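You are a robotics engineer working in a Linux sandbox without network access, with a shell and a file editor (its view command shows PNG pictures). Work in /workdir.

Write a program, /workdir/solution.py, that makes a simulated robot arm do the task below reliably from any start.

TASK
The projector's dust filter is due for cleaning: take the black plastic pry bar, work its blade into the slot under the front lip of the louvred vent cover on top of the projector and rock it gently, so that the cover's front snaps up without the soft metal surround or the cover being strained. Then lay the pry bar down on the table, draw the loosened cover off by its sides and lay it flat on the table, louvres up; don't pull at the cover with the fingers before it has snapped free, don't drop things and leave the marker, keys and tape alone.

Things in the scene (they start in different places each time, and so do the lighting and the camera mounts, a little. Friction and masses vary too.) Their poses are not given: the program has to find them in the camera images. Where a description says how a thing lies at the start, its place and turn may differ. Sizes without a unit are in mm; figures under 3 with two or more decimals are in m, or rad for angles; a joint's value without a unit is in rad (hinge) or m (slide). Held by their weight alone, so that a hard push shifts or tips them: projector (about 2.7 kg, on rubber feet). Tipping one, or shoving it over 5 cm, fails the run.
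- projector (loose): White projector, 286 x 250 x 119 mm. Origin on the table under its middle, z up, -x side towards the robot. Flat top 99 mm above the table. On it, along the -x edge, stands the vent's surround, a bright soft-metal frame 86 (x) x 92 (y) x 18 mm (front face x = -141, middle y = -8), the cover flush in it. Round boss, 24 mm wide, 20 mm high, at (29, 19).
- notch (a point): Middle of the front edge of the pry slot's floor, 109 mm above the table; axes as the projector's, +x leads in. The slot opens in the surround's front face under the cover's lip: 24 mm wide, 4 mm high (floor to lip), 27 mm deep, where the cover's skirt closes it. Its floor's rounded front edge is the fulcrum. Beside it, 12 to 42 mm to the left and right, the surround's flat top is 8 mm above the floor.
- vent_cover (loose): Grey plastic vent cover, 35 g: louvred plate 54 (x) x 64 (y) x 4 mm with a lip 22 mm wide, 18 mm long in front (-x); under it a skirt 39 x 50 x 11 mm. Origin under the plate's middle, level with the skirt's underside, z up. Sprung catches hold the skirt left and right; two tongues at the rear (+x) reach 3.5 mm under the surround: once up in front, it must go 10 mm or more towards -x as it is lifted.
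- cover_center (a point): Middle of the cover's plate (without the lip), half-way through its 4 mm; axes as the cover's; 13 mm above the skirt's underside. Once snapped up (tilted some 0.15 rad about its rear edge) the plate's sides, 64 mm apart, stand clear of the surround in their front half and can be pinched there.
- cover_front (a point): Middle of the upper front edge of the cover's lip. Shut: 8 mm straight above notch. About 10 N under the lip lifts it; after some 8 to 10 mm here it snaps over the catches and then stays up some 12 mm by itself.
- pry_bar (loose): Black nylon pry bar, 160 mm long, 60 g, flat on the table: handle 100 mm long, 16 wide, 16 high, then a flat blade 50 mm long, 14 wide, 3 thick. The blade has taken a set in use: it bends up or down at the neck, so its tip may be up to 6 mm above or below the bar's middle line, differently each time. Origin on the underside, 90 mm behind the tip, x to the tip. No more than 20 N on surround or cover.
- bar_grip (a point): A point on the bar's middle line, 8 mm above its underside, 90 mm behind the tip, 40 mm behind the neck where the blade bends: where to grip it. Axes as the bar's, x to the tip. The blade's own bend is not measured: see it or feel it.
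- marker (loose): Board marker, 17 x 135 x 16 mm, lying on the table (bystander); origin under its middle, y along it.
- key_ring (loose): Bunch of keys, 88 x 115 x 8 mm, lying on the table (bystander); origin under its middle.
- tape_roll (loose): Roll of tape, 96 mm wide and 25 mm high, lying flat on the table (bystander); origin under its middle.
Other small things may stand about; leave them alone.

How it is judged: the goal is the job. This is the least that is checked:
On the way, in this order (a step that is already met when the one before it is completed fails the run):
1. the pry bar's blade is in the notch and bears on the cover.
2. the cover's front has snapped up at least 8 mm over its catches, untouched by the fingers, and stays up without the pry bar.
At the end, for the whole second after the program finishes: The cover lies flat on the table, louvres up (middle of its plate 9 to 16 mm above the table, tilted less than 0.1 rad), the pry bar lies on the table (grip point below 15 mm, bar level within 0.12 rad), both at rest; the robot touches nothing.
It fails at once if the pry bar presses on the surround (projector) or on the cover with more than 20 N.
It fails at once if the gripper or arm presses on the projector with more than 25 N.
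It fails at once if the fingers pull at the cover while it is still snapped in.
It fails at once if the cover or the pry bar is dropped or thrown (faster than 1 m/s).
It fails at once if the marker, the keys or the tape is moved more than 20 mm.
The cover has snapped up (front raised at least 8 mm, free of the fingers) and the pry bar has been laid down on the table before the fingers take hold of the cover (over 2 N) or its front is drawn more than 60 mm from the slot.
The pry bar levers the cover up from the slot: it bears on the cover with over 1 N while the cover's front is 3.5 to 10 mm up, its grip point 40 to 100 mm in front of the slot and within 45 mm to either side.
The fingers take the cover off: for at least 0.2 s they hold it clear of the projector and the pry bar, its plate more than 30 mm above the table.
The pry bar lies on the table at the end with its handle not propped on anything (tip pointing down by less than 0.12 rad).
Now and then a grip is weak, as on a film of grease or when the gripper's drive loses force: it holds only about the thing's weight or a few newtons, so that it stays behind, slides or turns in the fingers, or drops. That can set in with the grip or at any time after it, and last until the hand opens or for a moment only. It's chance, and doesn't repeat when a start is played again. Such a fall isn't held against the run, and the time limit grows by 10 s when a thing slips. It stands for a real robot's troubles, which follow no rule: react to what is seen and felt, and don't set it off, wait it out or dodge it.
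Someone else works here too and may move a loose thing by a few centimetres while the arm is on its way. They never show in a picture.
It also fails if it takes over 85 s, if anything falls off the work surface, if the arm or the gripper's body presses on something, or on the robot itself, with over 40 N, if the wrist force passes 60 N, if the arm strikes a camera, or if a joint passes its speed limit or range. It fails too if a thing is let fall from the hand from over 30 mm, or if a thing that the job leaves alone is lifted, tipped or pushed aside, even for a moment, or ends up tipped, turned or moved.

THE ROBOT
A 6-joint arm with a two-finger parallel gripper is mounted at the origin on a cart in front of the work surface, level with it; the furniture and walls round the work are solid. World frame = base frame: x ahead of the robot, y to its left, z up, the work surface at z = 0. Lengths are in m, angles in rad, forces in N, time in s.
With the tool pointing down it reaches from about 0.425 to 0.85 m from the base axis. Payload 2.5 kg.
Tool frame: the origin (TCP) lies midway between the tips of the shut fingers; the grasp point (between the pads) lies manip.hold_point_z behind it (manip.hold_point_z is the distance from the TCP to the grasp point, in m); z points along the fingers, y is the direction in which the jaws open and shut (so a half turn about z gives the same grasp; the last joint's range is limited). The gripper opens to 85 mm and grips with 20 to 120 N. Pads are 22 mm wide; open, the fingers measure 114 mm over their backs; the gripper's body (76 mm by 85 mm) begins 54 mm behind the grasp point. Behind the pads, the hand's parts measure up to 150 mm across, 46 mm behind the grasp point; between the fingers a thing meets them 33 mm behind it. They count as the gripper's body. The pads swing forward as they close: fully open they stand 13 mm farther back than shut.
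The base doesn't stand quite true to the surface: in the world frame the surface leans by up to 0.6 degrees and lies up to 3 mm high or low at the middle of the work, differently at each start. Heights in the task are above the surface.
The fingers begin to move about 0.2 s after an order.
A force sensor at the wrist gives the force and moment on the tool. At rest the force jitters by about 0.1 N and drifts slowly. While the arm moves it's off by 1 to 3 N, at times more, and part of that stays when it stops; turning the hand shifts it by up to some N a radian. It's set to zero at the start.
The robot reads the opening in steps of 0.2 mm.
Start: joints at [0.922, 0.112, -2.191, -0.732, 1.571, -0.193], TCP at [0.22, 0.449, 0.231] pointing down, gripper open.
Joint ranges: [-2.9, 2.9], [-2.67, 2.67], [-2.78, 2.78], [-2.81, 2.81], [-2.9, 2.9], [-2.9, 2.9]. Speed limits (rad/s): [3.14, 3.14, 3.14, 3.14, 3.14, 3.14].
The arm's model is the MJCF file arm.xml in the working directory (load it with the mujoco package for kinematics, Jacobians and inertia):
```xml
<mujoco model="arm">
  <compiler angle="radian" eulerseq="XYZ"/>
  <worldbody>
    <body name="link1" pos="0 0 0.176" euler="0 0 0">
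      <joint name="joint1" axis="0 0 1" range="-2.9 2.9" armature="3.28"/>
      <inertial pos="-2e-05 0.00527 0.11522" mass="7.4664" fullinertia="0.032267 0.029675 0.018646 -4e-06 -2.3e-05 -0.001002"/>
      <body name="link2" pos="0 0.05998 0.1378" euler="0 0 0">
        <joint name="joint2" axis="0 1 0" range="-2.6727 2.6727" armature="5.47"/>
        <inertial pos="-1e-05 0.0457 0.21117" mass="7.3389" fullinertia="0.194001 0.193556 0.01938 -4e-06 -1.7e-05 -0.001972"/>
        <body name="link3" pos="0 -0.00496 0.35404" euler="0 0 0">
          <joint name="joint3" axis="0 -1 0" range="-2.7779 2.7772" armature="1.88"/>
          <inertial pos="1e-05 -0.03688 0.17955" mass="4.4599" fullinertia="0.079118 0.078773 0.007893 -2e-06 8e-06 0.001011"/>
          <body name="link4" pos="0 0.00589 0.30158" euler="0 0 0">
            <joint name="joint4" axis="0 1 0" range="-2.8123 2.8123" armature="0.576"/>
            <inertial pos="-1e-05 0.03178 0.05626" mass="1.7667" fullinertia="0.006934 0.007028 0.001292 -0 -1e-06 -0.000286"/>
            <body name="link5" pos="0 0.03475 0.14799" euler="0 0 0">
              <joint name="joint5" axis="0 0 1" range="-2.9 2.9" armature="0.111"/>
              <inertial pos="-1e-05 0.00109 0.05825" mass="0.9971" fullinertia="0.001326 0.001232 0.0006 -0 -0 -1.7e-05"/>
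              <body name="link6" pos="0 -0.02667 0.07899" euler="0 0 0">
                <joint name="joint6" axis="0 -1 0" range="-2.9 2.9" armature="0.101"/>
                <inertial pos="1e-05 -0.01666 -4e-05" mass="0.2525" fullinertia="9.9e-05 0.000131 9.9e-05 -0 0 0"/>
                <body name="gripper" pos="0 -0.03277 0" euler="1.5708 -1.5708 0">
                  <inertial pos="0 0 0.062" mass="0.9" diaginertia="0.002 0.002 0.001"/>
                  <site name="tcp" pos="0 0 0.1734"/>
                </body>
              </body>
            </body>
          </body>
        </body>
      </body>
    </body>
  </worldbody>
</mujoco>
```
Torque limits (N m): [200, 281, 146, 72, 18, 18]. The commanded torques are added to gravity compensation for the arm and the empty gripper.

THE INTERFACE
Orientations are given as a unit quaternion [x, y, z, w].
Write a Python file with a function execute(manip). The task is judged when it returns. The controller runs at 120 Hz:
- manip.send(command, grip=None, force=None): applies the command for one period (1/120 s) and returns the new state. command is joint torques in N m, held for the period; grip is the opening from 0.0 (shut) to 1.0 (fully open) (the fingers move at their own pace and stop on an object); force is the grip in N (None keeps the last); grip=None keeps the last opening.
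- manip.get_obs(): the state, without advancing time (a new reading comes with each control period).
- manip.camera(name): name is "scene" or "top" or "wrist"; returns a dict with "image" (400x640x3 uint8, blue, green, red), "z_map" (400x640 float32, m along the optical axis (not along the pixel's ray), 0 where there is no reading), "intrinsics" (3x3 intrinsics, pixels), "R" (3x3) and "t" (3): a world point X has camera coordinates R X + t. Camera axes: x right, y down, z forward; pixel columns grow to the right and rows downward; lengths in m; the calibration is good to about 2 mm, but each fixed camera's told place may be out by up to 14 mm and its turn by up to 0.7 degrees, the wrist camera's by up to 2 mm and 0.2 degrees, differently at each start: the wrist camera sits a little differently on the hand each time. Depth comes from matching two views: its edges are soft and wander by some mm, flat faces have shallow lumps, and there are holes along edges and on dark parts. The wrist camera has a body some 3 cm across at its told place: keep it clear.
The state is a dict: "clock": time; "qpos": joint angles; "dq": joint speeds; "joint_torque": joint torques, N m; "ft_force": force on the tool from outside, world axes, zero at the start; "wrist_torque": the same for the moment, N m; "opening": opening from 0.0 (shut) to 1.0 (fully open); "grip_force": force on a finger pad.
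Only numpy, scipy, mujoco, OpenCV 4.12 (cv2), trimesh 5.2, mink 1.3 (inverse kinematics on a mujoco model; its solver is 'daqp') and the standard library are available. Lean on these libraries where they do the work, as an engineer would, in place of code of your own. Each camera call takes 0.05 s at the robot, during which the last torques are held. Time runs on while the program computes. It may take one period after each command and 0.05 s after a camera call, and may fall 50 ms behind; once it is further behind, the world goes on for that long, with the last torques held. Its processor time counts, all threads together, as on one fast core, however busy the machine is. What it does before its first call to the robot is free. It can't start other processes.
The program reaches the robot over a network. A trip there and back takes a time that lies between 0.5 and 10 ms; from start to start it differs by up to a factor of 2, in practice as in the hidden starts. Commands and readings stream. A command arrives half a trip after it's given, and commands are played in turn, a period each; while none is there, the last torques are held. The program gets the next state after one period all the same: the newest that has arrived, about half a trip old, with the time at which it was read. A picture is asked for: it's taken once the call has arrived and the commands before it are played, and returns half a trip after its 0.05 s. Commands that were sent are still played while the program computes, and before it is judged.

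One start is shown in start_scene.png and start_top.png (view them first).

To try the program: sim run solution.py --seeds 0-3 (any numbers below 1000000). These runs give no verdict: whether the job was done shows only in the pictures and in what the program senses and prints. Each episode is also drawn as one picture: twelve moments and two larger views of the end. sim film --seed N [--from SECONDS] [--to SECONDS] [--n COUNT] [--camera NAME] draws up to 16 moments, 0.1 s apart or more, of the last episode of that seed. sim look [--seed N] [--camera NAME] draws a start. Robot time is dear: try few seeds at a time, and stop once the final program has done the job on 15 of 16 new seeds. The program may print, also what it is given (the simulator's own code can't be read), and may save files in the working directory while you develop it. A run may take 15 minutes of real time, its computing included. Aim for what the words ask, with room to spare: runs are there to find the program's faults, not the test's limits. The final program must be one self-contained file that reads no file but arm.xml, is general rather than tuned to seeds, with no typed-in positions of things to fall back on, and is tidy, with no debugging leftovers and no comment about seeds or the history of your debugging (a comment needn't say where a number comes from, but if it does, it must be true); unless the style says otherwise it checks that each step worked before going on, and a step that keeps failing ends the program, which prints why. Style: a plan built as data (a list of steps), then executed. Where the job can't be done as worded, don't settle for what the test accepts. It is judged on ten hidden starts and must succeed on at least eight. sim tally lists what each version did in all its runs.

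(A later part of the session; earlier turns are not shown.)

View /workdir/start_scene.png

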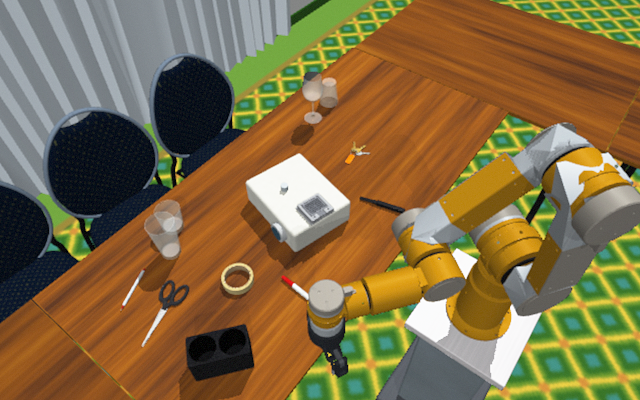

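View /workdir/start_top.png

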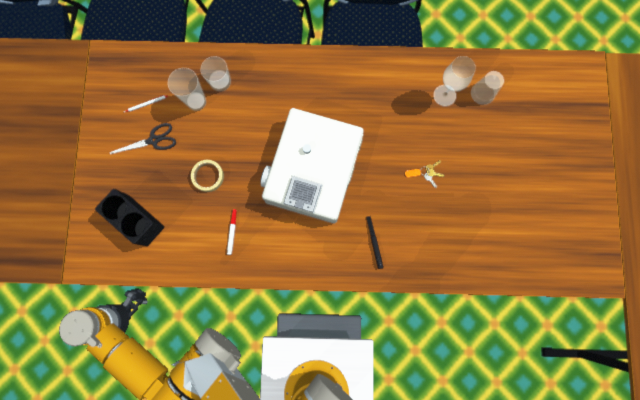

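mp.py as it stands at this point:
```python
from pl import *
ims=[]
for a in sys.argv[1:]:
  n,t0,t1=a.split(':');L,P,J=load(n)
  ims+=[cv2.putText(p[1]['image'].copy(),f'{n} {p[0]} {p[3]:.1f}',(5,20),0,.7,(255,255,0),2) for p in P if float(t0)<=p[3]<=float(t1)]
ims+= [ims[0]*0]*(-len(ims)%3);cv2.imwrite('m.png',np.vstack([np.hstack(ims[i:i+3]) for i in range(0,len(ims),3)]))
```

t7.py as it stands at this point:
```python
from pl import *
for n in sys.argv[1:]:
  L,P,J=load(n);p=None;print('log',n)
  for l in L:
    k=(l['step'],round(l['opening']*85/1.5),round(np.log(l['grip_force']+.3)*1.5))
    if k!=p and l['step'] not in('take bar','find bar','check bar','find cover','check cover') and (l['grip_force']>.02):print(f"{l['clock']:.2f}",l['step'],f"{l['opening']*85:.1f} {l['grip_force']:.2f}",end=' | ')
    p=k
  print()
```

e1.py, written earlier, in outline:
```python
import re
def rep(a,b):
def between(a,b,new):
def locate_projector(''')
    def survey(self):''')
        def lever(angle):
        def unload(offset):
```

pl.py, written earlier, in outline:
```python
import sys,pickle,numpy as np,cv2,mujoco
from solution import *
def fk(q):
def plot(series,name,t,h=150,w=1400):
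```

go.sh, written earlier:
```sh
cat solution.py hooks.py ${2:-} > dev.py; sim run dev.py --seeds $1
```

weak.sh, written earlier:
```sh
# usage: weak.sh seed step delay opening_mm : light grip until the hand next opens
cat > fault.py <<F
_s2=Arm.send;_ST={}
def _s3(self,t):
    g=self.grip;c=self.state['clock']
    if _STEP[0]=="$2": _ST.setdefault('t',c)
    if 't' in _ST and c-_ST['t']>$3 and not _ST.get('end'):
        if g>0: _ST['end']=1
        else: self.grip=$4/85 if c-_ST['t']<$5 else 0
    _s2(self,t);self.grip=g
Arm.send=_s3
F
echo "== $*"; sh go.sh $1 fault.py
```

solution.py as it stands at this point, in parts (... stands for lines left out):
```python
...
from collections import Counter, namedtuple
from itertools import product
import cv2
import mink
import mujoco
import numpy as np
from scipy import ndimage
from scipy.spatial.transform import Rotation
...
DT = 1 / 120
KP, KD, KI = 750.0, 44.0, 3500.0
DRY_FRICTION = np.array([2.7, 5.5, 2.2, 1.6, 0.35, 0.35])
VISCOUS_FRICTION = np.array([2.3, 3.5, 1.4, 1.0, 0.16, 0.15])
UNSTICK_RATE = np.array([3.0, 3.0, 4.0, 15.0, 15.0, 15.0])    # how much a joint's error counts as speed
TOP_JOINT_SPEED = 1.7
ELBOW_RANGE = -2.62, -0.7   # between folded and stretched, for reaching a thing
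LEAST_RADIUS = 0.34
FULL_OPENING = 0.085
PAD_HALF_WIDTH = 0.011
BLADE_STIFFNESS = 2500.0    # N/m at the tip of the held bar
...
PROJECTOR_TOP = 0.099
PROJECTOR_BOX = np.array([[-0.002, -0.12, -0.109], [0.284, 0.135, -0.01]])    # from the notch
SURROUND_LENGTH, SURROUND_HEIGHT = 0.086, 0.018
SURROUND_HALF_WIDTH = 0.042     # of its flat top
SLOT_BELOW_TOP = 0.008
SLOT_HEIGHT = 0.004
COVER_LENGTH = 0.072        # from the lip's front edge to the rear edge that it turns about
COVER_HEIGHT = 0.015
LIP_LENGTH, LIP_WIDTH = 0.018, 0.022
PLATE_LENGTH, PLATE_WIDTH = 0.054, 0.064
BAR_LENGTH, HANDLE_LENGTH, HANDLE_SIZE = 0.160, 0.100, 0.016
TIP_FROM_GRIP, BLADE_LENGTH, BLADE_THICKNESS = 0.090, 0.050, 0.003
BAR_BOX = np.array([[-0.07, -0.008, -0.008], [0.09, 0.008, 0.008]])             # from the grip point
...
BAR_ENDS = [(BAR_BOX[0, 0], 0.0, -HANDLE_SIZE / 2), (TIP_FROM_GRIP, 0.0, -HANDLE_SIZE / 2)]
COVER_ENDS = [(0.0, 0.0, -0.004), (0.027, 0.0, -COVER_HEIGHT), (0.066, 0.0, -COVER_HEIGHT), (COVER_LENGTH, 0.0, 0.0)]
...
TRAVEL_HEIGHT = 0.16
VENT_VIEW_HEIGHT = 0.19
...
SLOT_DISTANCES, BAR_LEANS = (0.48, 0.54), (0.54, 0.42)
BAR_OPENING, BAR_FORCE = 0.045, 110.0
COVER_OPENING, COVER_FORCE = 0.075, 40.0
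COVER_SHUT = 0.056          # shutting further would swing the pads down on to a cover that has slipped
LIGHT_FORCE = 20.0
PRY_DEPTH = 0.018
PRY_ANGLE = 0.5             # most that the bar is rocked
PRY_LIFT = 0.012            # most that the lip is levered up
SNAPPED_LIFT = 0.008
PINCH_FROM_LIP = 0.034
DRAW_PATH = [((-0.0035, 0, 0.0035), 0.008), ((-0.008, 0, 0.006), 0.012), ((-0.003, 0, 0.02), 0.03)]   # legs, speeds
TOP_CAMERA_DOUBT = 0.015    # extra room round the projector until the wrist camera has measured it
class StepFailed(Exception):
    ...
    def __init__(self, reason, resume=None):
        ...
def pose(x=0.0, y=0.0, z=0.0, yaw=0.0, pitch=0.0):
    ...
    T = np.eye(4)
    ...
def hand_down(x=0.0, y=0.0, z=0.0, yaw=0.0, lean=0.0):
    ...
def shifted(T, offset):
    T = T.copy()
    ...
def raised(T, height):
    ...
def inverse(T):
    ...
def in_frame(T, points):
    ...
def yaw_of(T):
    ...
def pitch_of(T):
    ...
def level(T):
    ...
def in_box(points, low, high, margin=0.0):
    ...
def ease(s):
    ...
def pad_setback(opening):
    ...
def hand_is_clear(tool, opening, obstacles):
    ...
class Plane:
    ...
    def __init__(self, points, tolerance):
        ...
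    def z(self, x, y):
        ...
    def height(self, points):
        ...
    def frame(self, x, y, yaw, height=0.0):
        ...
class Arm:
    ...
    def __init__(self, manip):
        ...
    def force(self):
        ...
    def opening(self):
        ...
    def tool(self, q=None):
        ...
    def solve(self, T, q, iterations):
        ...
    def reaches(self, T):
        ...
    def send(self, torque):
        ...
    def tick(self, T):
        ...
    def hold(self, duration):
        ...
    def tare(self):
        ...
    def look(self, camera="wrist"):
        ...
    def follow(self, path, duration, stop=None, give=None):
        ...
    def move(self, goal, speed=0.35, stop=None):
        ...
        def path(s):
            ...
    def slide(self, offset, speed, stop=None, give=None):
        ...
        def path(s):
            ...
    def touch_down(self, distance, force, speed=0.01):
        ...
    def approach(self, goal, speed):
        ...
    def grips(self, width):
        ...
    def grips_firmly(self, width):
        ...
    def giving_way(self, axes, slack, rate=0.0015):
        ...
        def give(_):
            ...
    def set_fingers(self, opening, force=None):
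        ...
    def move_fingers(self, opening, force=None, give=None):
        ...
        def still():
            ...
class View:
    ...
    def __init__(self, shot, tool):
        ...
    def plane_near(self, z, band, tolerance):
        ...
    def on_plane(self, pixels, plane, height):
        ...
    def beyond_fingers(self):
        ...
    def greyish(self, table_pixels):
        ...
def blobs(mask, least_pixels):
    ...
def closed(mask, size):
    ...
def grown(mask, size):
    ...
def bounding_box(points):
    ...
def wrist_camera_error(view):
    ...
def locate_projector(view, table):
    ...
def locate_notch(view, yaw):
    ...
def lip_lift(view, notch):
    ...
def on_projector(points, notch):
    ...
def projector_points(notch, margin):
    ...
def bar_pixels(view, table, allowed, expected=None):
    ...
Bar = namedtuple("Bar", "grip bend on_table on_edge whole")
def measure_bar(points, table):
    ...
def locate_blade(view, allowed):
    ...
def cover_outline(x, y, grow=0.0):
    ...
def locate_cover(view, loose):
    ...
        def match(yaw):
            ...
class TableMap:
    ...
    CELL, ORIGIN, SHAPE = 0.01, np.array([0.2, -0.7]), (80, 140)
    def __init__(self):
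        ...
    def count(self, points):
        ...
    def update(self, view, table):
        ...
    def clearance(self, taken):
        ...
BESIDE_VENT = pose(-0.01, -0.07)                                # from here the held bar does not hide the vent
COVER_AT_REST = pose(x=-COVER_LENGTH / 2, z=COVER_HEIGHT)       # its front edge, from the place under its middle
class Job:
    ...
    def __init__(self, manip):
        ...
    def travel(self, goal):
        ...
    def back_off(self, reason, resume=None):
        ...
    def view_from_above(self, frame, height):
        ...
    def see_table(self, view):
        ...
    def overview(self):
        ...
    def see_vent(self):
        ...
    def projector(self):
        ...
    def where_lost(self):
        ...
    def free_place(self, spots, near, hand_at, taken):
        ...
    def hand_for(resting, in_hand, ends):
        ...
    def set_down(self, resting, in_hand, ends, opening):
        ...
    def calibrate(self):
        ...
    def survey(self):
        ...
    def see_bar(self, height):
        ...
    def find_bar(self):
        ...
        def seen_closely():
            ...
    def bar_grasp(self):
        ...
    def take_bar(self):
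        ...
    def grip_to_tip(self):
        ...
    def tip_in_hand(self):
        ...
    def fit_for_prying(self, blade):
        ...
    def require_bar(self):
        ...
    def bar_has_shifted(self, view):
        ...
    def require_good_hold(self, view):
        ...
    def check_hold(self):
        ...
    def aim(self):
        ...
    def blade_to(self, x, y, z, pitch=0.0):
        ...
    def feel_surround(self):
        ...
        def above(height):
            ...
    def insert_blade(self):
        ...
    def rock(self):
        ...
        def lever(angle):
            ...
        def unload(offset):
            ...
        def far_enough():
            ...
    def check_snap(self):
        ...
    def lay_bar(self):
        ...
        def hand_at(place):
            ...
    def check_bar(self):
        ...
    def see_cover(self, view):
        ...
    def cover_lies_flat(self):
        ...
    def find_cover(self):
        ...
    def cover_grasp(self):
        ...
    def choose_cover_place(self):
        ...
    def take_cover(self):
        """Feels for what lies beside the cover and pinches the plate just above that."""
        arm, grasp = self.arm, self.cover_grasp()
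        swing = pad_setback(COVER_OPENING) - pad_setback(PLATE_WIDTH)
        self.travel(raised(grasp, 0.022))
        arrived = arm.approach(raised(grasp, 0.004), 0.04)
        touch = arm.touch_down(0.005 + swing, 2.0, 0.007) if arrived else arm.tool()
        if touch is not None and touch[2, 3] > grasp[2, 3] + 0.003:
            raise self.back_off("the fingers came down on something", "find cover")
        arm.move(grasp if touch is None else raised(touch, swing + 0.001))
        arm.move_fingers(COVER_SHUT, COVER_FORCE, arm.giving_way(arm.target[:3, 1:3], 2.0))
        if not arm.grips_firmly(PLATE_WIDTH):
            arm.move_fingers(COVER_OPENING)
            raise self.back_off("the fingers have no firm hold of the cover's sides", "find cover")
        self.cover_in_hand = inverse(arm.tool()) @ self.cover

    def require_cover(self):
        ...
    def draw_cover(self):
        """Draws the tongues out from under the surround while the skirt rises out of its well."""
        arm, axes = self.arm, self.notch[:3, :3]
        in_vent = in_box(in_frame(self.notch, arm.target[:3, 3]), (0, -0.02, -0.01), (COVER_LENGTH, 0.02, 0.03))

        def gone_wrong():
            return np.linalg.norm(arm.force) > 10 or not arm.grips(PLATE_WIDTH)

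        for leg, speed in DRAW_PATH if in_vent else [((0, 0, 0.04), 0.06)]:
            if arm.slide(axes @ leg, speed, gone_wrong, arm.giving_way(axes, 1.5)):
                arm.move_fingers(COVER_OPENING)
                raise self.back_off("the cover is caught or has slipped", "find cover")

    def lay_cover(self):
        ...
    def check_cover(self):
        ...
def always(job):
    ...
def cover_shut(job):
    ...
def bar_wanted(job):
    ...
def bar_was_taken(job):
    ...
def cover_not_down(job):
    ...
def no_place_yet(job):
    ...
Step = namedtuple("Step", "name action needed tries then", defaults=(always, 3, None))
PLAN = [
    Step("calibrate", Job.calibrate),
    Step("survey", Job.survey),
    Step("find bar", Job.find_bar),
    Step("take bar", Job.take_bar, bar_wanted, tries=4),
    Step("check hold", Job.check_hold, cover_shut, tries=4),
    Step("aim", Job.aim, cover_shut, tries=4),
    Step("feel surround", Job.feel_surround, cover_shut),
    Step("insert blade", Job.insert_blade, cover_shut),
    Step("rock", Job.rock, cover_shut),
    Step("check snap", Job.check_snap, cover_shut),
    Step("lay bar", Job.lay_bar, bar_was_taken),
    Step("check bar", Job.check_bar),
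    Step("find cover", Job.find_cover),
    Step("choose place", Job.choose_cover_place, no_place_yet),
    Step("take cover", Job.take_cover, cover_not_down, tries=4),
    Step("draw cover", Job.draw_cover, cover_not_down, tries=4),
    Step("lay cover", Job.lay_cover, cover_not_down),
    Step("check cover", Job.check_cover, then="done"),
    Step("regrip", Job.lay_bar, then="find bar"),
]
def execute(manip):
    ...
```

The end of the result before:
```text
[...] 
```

```bash
cd /workdir; python mp.py 29:50:72; python t7.py 28; sim film --seed 19 --from 62.5 --to 68.5 --n 16 --camera wrist
```

View /workdir/m.png

```text
log 28
7.31 check hold 12.7 110.94 | 7.35 check hold 13.4 90.31 | 7.36 check hold 14.5 51.25 | 7.38 check hold 15.0 36.69 | 7.39 check hold 15.5 15.34 | 7.42 check hold 15.7 9.73 | 7.57 regrip 15.7 5.38 | 7.58 regrip 15.7 4.63 | 7.61 regrip 15.7 2.39 | 15.57 check hold 12.7 110.97 | 15.83 aim 12.7 110.96 | 18.43 feel surround 12.7 110.70 | 21.51 insert blade 12.7 110.67 | 24.43 rock 12.7 110.71 | 24.93 rock 13.4 90.22 | 24.94 rock 14.3 61.26 | 24.95 rock 15.2 30.31 | 24.96 rock 15.7 11.19 | 24.97 rock 15.9 0.82 | 36.78 check hold 12.0 110.64 | 37.04 aim 12.0 110.63 | 38.17 feel surround 12.0 110.54 | 41.35 insert blade 12.0 110.50 | 44.27 rock 12.0 110.55 | 50.61 check snap 12.0 110.71 | 51.76 lay bar 12.0 110.54 | 56.43 lay bar 13.6 70.70 | 56.44 lay bar 14.8 42.40 | 56.45 lay bar 15.7 11.89 | 63.78 take cover 75.0 0.12 | 63.79 take cover 75.0 0.73 | 63.80 take cover 75.0 1.20 | 63.86 take cover 75.0 0.82 | 63.88 take cover 75.0 0.29 | 64.44 take cover 63.5 2.90 | 64.45 take cover 62.3 35.17 | 64.46 take cover 62.1 44.09 | 64.58 draw cover 62.1 43.08 | 67.16 lay cover 62.1 43.57 | 71.49 lay cover 62.6 28.02 | 71.50 lay cover 63.5 8.07 | 
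picture: /workdir/pics/part_0_19.png
```

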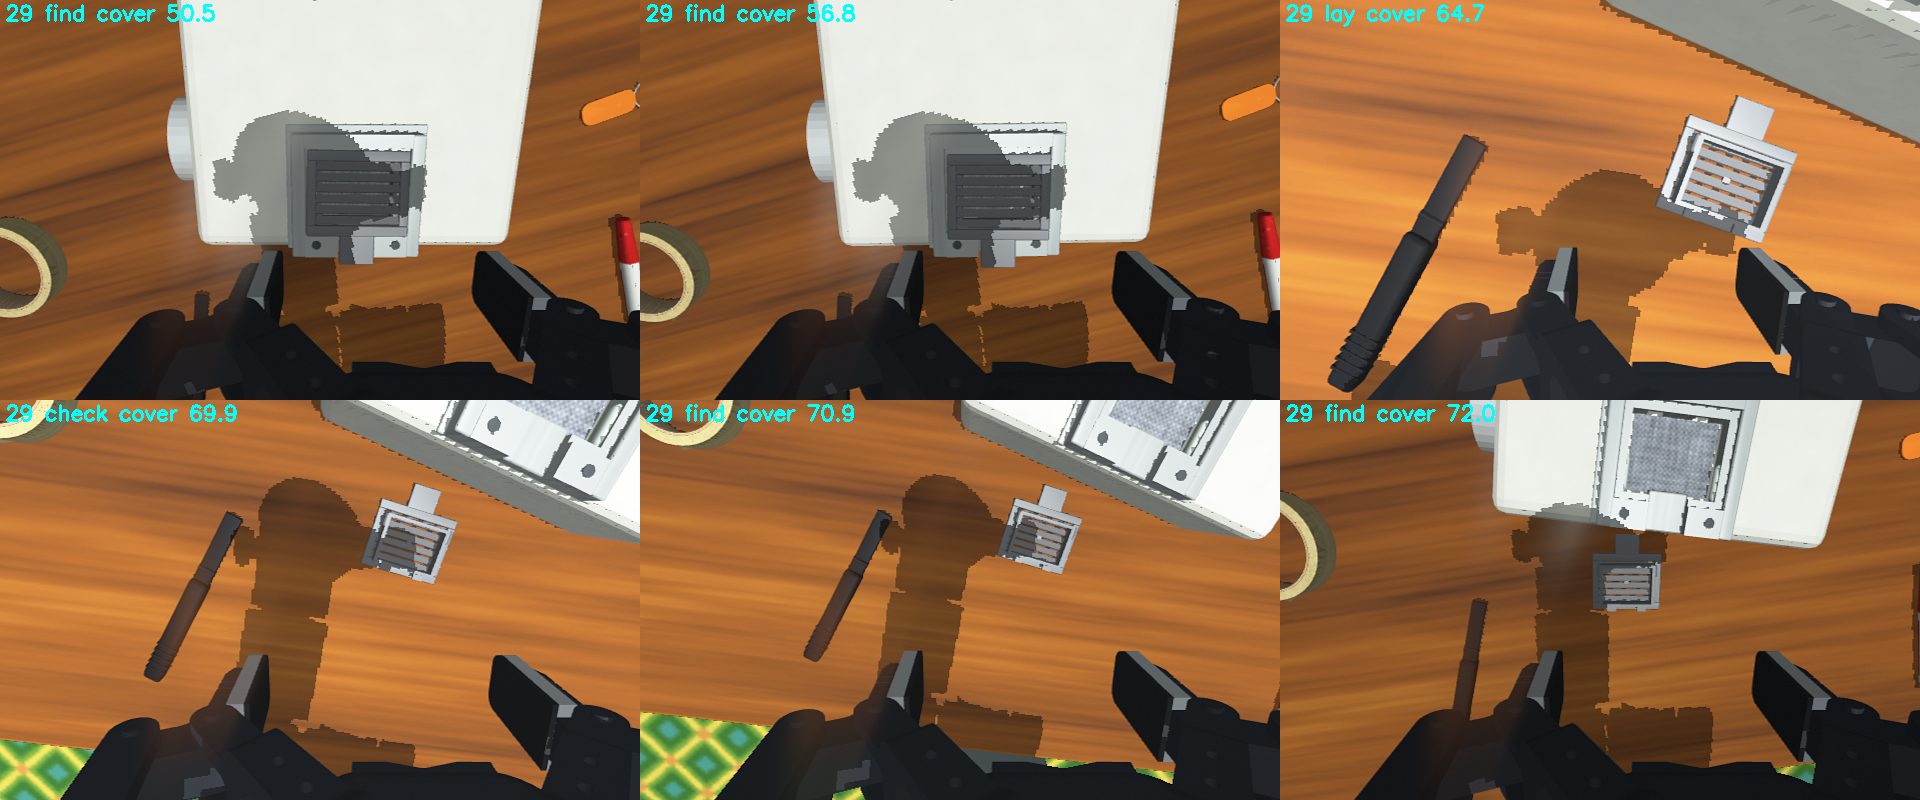

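```bash
cd /workdir; cat > e13.py <<'E'
import e1
from e1 import rep,between
rep("> 10 or not arm.grips(PLATE_WIDTH)","> 10 or not arm.grips_firmly(PLATE_WIDTH)")
rep('''                arm.move_fingers(COVER_OPENING)
                raise self.back_off("the cover is caught or has slipped", "find cover")
''','''                lifted = arm.target[2, 3] - start_height
                if arm.grips(PLATE_WIDTH) and lifted > 0.008:
                    arm.slide([0, 0, 0.004 - lifted], 0.025, lambda: arm.force[2] > 1.5)
                arm.move_fingers(COVER_OPENING)
                raise self.back_off("the cover is caught or the grip on it has given way", "find cover")
''')
rep('''        arm, axes = self.arm, self.notch[:3, :3]
''','''        arm, axes, start_height = self.arm, self.notch[:3, :3], self.arm.target[2, 3]
''')
rep('''        """Draws the tongues out from under the surround while the skirt rises out of its well."""''','''        """Draws the tongues out from under the surround while the skirt rises out of its well.

        If the grip gives way, the cover is set back down rather than carried off the projector.
        """''')
open('solution.py','w').write(e1.s)
E
python e13.py; sh weak.sh 20 "draw cover" 1.9 63.5 30 | cut -c1-400; sim run solution.py --seeds 200-207
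```

```text
== 20 draw cover 1.9 63.5 30
seed 20: ran (78.78 s, 1.01 s of it while the program computed)
  peaks (forces smoothed over 0.04 s; joint_speed as a share of its limit): {'wrist_N': 5.24, 'joint_speed': 0.55}; upsets: ['pry_bar was moved 26 mm at 1.2 s']
  printed:
    7.6 s, check hold: the pry bar does not sit firmly in the fingers
    17.3 s, check hold: the pry bar does not sit firmly in the fingers
     lift 0.0 [ 0.5227 -0.0061  0.1102]; lift 14.0 [ 0.5227 -0.0061  0.1099]; lift 13.7 [ 0.5227 -0.0059  0.1102];61.0 s, draw cover: the cover is caught or the grip on it has given way
     lift 16.5 [ 0.5227 -0.0059  0.1102]; lift 16.3 [ 0.5227 -0.0059  0.1102];Done after 76.6 s.
    log 30 calibrate@0.0 survey@0.2 find bar@0.5 take bar@3.2 check hold@7.4 regrip@7.6 find bar@11.9 take bar@12.9 check hold@17.1 regrip@17.3 find bar@21.6 take bar@22.6 check hold@26.8 aim@27.0 feel surround@29.7 insert blade@32.9 rock@35.8 check snap@42.3 lay bar@43.4 check bar@49.3 find cover@50.3 choose place@52.7 take cover@53.1 draw cover@57.2 find cover@61.0 take cover@63.0 draw cover@67.
    maxF take bar:6.1 regrip:3.6 feel surround:2.0 insert blade:1.1 rock:3.3 lay bar:3.8 take cover:4.2 draw cover:5.2 lay cover:3.5 q3 -2.53
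seed 20 drawn, picture: /workdir/pics/film_74_20.png
1 run
seed 200: ran (48.93 s, 0.47 s of it while the program computed)
  peaks (forces smoothed over 0.04 s; joint_speed as a share of its limit): {'wrist_N': 4.45, 'joint_speed': 0.51}
  printed:
    Done after 47.1 s.
seed 201: ran (61.16 s, 0.27 s of it while the program computed)
  peaks (forces smoothed over 0.04 s; joint_speed as a share of its limit): {'wrist_N': 4.12, 'joint_speed': 0.55}
  printed:
    7.7 s, check hold: the pry bar is not held right for prying
    Done after 59.5 s.
seed 202: ran (49.82 s, 0.28 s of it while the program computed)
  peaks (forces smoothed over 0.04 s; joint_speed as a share of its limit): {'wrist_N': 4.83, 'joint_speed': 0.55}
  printed:
    Done after 48.1 s.
seed 203: ran (47.86 s, 0.28 s of it while the program computed)
  peaks (forces smoothed over 0.04 s; joint_speed as a share of its limit): {'wrist_N': 4.43, 'joint_speed': 0.55}; upsets: ['pry_bar was moved 23 mm at 2.5 s']
  printed:
    Done after 46.2 s.
seed 204: ran (47.95 s, 0.27 s of it while the program computed)
  peaks (forces smoothed over 0.04 s; joint_speed as a share of its limit): {'wrist_N': 4.98, 'joint_speed': 0.55}
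  printed:
    Done after 46.2 s.
seed 205: ran (48.83 s, 0.27 s of it while the program computed)
  peaks (forces smoothed over 0.04 s; joint_speed as a share of its limit): {'wrist_N': 12.57, 'joint_speed': 0.55}; upsets: ['pry_bar was moved 21 mm at 2.5 s']
  printed:
    Done after 47.1 s.
seed 206: ran (49.51 s, 0.33 s of it while the program computed)
  peaks (forces smoothed over 0.04 s; joint_speed as a share of its limit): {'wrist_N': 4.08, 'joint_speed': 0.55}; upsets: ['pry_bar was moved 22 mm at 2.5 s']
  printed:
    Done after 47.8 s.
seed 207: ran (61.94 s, 0.22 s of it while the program computed)
  peaks (forces smoothed over 0.04 s; joint_speed as a share of its limit): {'wrist_N': 4.8, 'joint_speed': 0.55}; upsets: ['pry_bar was moved 16 mm at 1.2 s']
  printed:
    7.5 s, check hold: the pry bar does not sit firmly in the fingers
    Done after 60.3 s.
seed 200 drawn, picture: /workdir/pics/film_82_200.png
seed 201 drawn, picture: /workdir/pics/film_82_201.png
seed 202 drawn, picture: /workdir/pics/film_82_202.png
seed 203 drawn, picture: /workdir/pics/film_82_203.png
seed 204 drawn, picture: /workdir/pics/film_82_204.png
seed 205 drawn, picture: /workdir/pics/film_82_205.png
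seed 206 drawn, picture: /workdir/pics/film_82_206.png
seed 207 drawn, picture: /workdir/pics/film_82_207.png
8 run
```

```bash
cd /workdir; python t7.py 30 | cut -c1-700; python - <<'E'
from pl import *
L,P,J=load(30);N=J[-1][2]['notch']
for name,shot,tool,t in P:
    if name=='check hold':
      v=View(shot,tool);b=locate_blade(v,(v.points[...,2]>.018)&~on_projector(v.points,N));print(t,None if b is None else b[:3,3])
E
sh go.sh 205,207 | cut -c1-600
```

View /workdir/pics/film_82_205.png

```text
log 30
7.38 check hold 12.7 110.81 | 7.47 check hold 13.4 90.39 | 7.48 check hold 14.5 51.33 | 7.49 check hold 14.8 38.77 | 7.52 check hold 15.5 15.30 | 7.54 check hold 15.7 7.69 | 7.63 regrip 13.2 72.21 | 7.64 regrip 12.0 107.98 | 11.00 regrip 13.6 67.22 | 11.01 regrip 14.5 40.38 | 11.02 regrip 15.7 13.17 | 17.07 check hold 15.5 16.20 | 17.32 regrip 15.5 16.20 | 20.75 regrip 15.9 2.31 | 26.82 check hold 12.7 110.74 | 27.08 aim 12.7 110.73 | 29.75 feel surround 12.7 110.55 | 32.88 insert blade 12.7 110.52 | 35.81 rock 12.7 110.56 | 42.27 check snap 12.7 110.73 | 43.42 lay bar 12.7 110.55 | 48.44 lay bar 13.4 90.35 | 48.45 lay bar 14.3 61.67 | 48.46 lay bar 15.2 29.61 | 48.47 lay bar 16.2 0.46 | 56.
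7.575 [ 0.0782 -0.0002 -0.0396]
17.2667 [ 0.0782 -0.0002 -0.0393]
27.025 [ 0.0784 -0.0003 -0.0385]
seed 205: ran (47.8 s, 0.42 s of it while the program computed)
  peaks (forces smoothed over 0.04 s; joint_speed as a share of its limit): {'wrist_N': 6.71, 'joint_speed': 0.55}; upsets: ['pry_bar was moved 21 mm at 2.5 s']
  printed:
     lift 0.1 [0.6029 0.0134 0.1101]; lift 13.9 [0.6029 0.0134 0.1099]; lift 13.7 [0.6026 0.0138 0.1101];Done after 45.9 s.
    log 31 calibrate@0.0 survey@0.2 find bar@0.5 take bar@3.3 check hold@7.5 aim@7.8 feel surround@10.1 insert blade@13.2 rock@16.2 check snap@22.6 lay bar@23.7 check bar@29.5 find cover@30.5 choose place@32.6 take cover@32.9 draw cover@37.1 lay cover@39.6 check cover@44.6
    maxF take bar:8.5 feel surround:2.0 insert blade:1.4 rock:3.8 lay bar:7.4 take cover:4.3 draw cover:2.4 lay cover:3.1 q3 -2.59
seed 207: ran (62.31 s, 0.55 s of it while the program computed)
  peaks (forces smoothed over 0.04 s; joint_speed as a share of its limit): {'wrist_N': 4.8, 'joint_speed': 0.55}; upsets: ['pry_bar was moved 16 mm at 1.2 s']
  printed:
    7.5 s, check hold: the pry bar does not sit firmly in the fingers
     lift 0.1 [ 0.5434 -0.0289  0.1114]; lift 13.8 [ 0.5434 -0.0289  0.1113]; lift 13.7 [ 0.5436 -0.0289  0.1113];Done after 60.3 s.
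    log 32 calibrate@0.0 survey@0.2 find bar@0.5 take bar@3.2 check hold@7.3 regrip@7.5 find bar@13.7 take bar@14.7 check hold@18.7 aim@18.9 feel surround@22.4 insert blade@25.5 rock@28.4 check snap@34.8 lay bar@36.4 check bar@42.7 find cover@43.6 choose place@46.8 take cover@47.1 draw cover@51.1 lay cover@53.7 check cover@59.0
    maxF take bar:6.7 regrip:6.9 feel surround:2.1 insert blade:1.2 rock:2.7 lay bar:6.9 take cover:4.0 draw cover:2.5 lay cover:3.6 q3 -2.53
seed 205 drawn, picture: /workdir/pics/film_84_205.png
seed 207 drawn, picture: /workdir/pics/film_84_207.png
2 run
```

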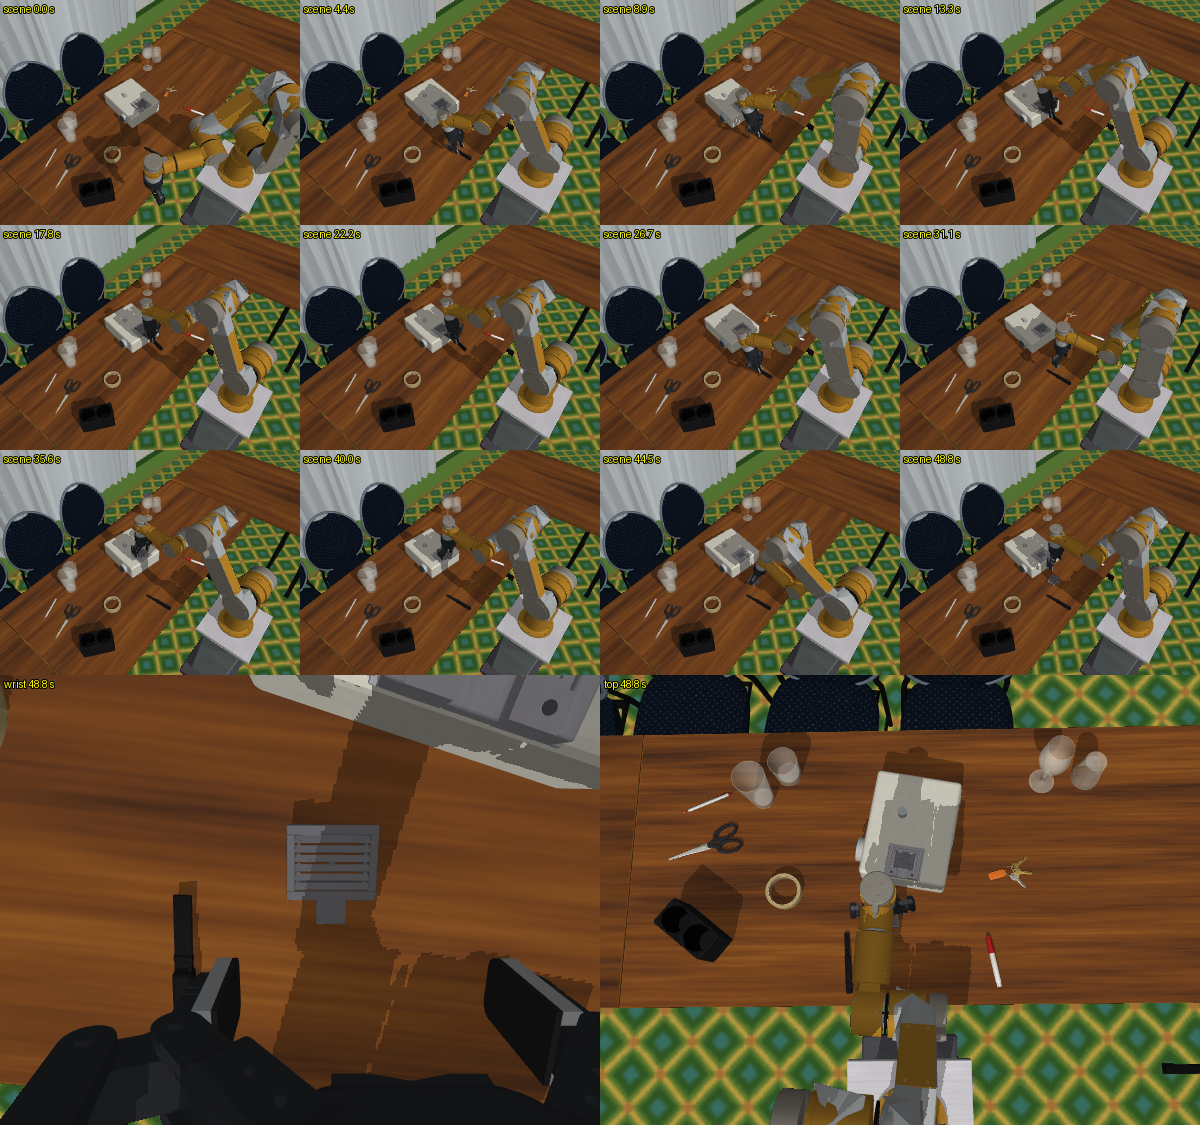

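```bash
cd /workdir; python t7.py 32 | cut -c1-200; sim run solution.py --seeds 208-215; sim tally | tail -30
```

```text
log 32
7.30 check hold 12.7 111.14 | 7.57 regrip 12.7 111.13 | 12.79 regrip 13.4 90.40 | 12.80 regrip 14.3 61.34 | 12.81 regrip 15.2 28.78 | 12.82 regrip 16.4 0.15 | 18.73 check hold 12.7 111.05 | 18.99 aim 
seed 208: ran (48.2 s, 0.2 s of it while the program computed)
  peaks (forces smoothed over 0.04 s; joint_speed as a share of its limit): {'wrist_N': 4.34, 'joint_speed': 0.55}
  printed:
    Done after 46.5 s.
seed 209: ran (47.3 s, 0.21 s of it while the program computed)
  peaks (forces smoothed over 0.04 s; joint_speed as a share of its limit): {'wrist_N': 4.5, 'joint_speed': 0.55}
  printed:
    Done after 45.6 s.
seed 210: ran (48.25 s, 0.27 s of it while the program computed)
  peaks (forces smoothed over 0.04 s; joint_speed as a share of its limit): {'wrist_N': 6.9, 'joint_speed': 0.55}; upsets: ['pry_bar was moved 23 mm at 2.5 s']
  printed:
    Done after 46.5 s.
seed 211: ran (54.24 s, 0.35 s of it while the program computed)
  peaks (forces smoothed over 0.04 s; joint_speed as a share of its limit): {'wrist_N': 3.69, 'joint_speed': 0.55}; upsets: ['pry_bar was moved 22 mm at 2.4 s']
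  printed:
    39.1 s, draw cover: the cover is caught or the grip on it has given way
    Done after 52.6 s.
seed 212: ran (61.04 s, 0.21 s of it while the program computed)
  peaks (forces smoothed over 0.04 s; joint_speed as a share of its limit): {'wrist_N': 4.55, 'joint_speed': 0.55}
  printed:
    8.2 s, check hold: the pry bar is not held right for prying
    Done after 59.3 s.
seed 213: ran (47.43 s, 0.14 s of it while the program computed)
  peaks (forces smoothed over 0.04 s; joint_speed as a share of its limit): {'wrist_N': 4.73, 'joint_speed': 0.55}
  printed:
    Done after 45.8 s.
seed 214: ran (48.41 s, 0.42 s of it while the program computed)
  peaks (forces smoothed over 0.04 s; joint_speed as a share of its limit): {'wrist_N': 4.08, 'joint_speed': 0.55}; upsets: ['pry_bar was moved 24 mm at 3.3 s']
  printed:
    Done after 46.6 s.
seed 215: ran (65.14 s, 0.29 s of it while the program computed)
  peaks (forces smoothed over 0.04 s; joint_speed as a share of its limit): {'wrist_N': 4.26, 'joint_speed': 0.51}; upsets: ['pry_bar was moved 25 mm at 1.5 s']
  printed:
    8.4 s, check hold: the pry bar has slipped out of the hand
    14.8 s, check hold: the pry bar does not sit firmly in the fingers
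    Done after 63.4 s.
seed 208 drawn, picture: /workdir/pics/film_92_208.png
seed 209 drawn, picture: /workdir/pics/film_92_209.png
seed 210 drawn, picture: /workdir/pics/film_92_210.png
seed 211 drawn, picture: /workdir/pics/film_92_211.png
seed 212 drawn, picture: /workdir/pics/film_92_212.png
seed 213 drawn, picture: /workdir/pics/film_92_213.png
seed 214 drawn, picture: /workdir/pics/film_92_214.png
seed 215 drawn, picture: /workdir/pics/film_92_215.png
8 run
versions 1-12: 20 runs
version 13, dev.py: 1 runs, on seeds 17; peak wrist force 5 N, highest fall 7 mm, largest shift of a thing to be left alone 0 mm
version 14, p2.py: 41 runs, on seeds 15,100-139; peak wrist force 1 N, highest fall 0 mm, largest shift of a thing to be left alone 0 mm
version 15, dev.py: 5 runs, on seeds 15,110-111,137-138; peak wrist force 67 N, highest fall 0 mm, largest shift of a thing to be left alone 6 mm
version 16, dev.py: 1 runs, on seeds 137; peak wrist force 4 N, highest fall 0 mm, largest shift of a thing to be left alone 0 mm
version 17, dev.py: 1 runs, on seeds 18; peak wrist force 4 N, highest fall 3 mm, largest shift of a thing to be left alone 0 mm
version 18, dev.py: 1 runs, on seeds 16; peak wrist force 5 N, highest fall 0 mm, largest shift of a thing to be left alone 0 mm
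version 19, dev.py: 1 runs, on seeds 19; peak wrist force 4 N, highest fall 0 mm, largest shift of a thing to be left alone 0 mm
version 20, dev.py: 1 runs, on seeds 18; peak wrist force 4 N, highest fall 10 mm, largest shift of a thing to be left alone 0 mm
version 21, dev.py: 1 runs, on seeds 19; peak wrist force 6 N, highest fall 77 mm, largest shift of a thing to be left alone 0 mm
version 22, dev.py: 1 runs, on seeds 20; peak wrist force 5 N, highest fall 0 mm, largest shift of a thing to be left alone 0 mm
version 23, solution.py as it stands: 16 runs, on seeds 200-215; peak wrist force 13 N, highest fall 2 mm, largest shift of a thing to be left alone 0 mm
version 24, dev.py: 2 runs, on seeds 205,207; peak wrist force 7 N, highest fall 0 mm, largest shift of a thing to be left alone 0 mm
```

```bash
cd /workdir; python -c "
import cv2,numpy as np
ims=[cv2.putText(cv2.resize(cv2.imread(f'pics/film_{82 if s<208 else 92}_{s}.png')[675:],None,fx=.53,fy=.53,interpolation=cv2.INTER_AREA),str(s),(5,40),0,.8,(255,255,0),2) for s in range(200,216)]
ims+=[ims[0]*0]*2
cv2.imwrite('m.png',np.vstack([np.hstack(ims[i:i+3]) for i in range(0,18,3)]))"; sim run solution.py --seeds 111,138; sim tally | grep "as it stands"
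```

View /workdir/m.png

```text
seed 111: ran (61.65 s, 0.22 s of it while the program computed)
  peaks (forces smoothed over 0.04 s; joint_speed as a share of its limit): {'wrist_N': 5.19, 'joint_speed': 0.56}
  printed:
    9.0 s, check hold: the pry bar does not sit firmly in the fingers
    Done after 60.0 s.
seed 138: ran (60.93 s, 0.22 s of it while the program computed)
  peaks (forces smoothed over 0.04 s; joint_speed as a share of its limit): {'wrist_N': 4.39, 'joint_speed': 0.55}
  printed:
    7.6 s, check hold: the pry bar is not held right for prying
    Done after 59.2 s.
seed 111 drawn, picture: /workdir/pics/film_94_111.png
seed 138 drawn, picture: /workdir/pics/film_94_138.png
2 run
version 23, solution.py as it stands: 18 runs, on seeds 111,138,200-215; peak wrist force 13 N, highest fall 2 mm, largest shift of a thing to be left alone 0 mm
```

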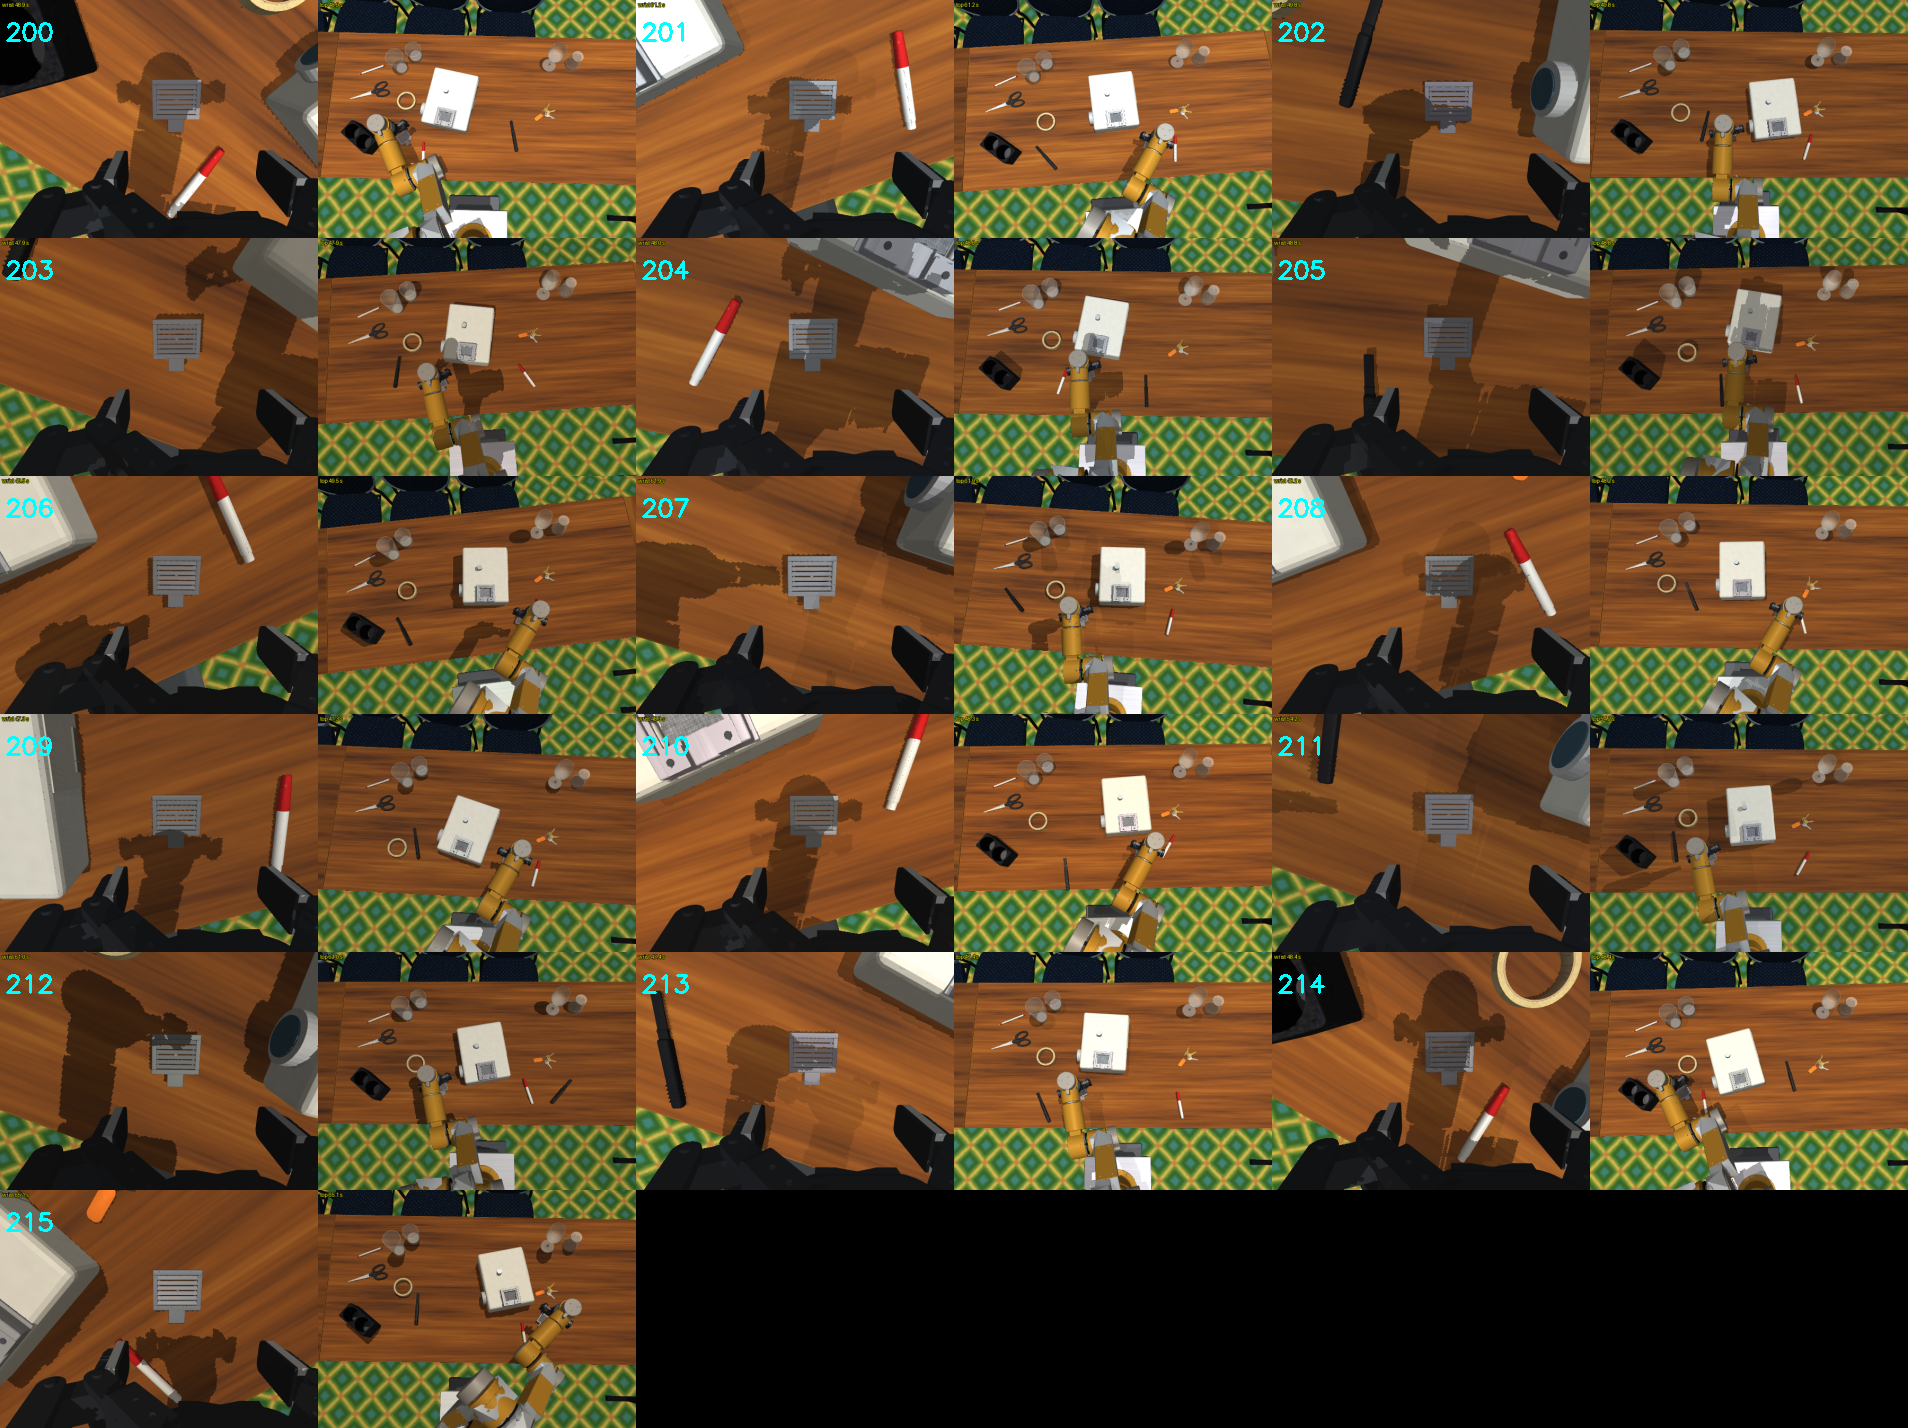

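```bash
cd /workdir; mkdir -p /tmp/scratch; mv d e*.py t*.py p[012l].py v*.py mp.py hooks.py fault.py dev.py *.sh *.txt m*.png __pycache__ /tmp/scratch/ 2>/dev/null; ls; grep -n -i -E "print\(|seed|pickle|open\(" solution.py; sim tally | grep "as it stands"
```

```text
arm.xml
pics
solution.py
start_scene.png
start_top.png
1206:            print(f"{job.arm.state['clock']:.1f} s, {name}: {failure}")
1208:                print(f"Giving up: '{name}' keeps failing.")
1212:        print(f"Done after {job.arm.state['clock']:.1f} s.")
version 23, solution.py as it stands: 18 runs, on seeds 111,138,200-215; peak wrist force 13 N, highest fall 2 mm, largest shift of a thing to be left alone 0 mm
```

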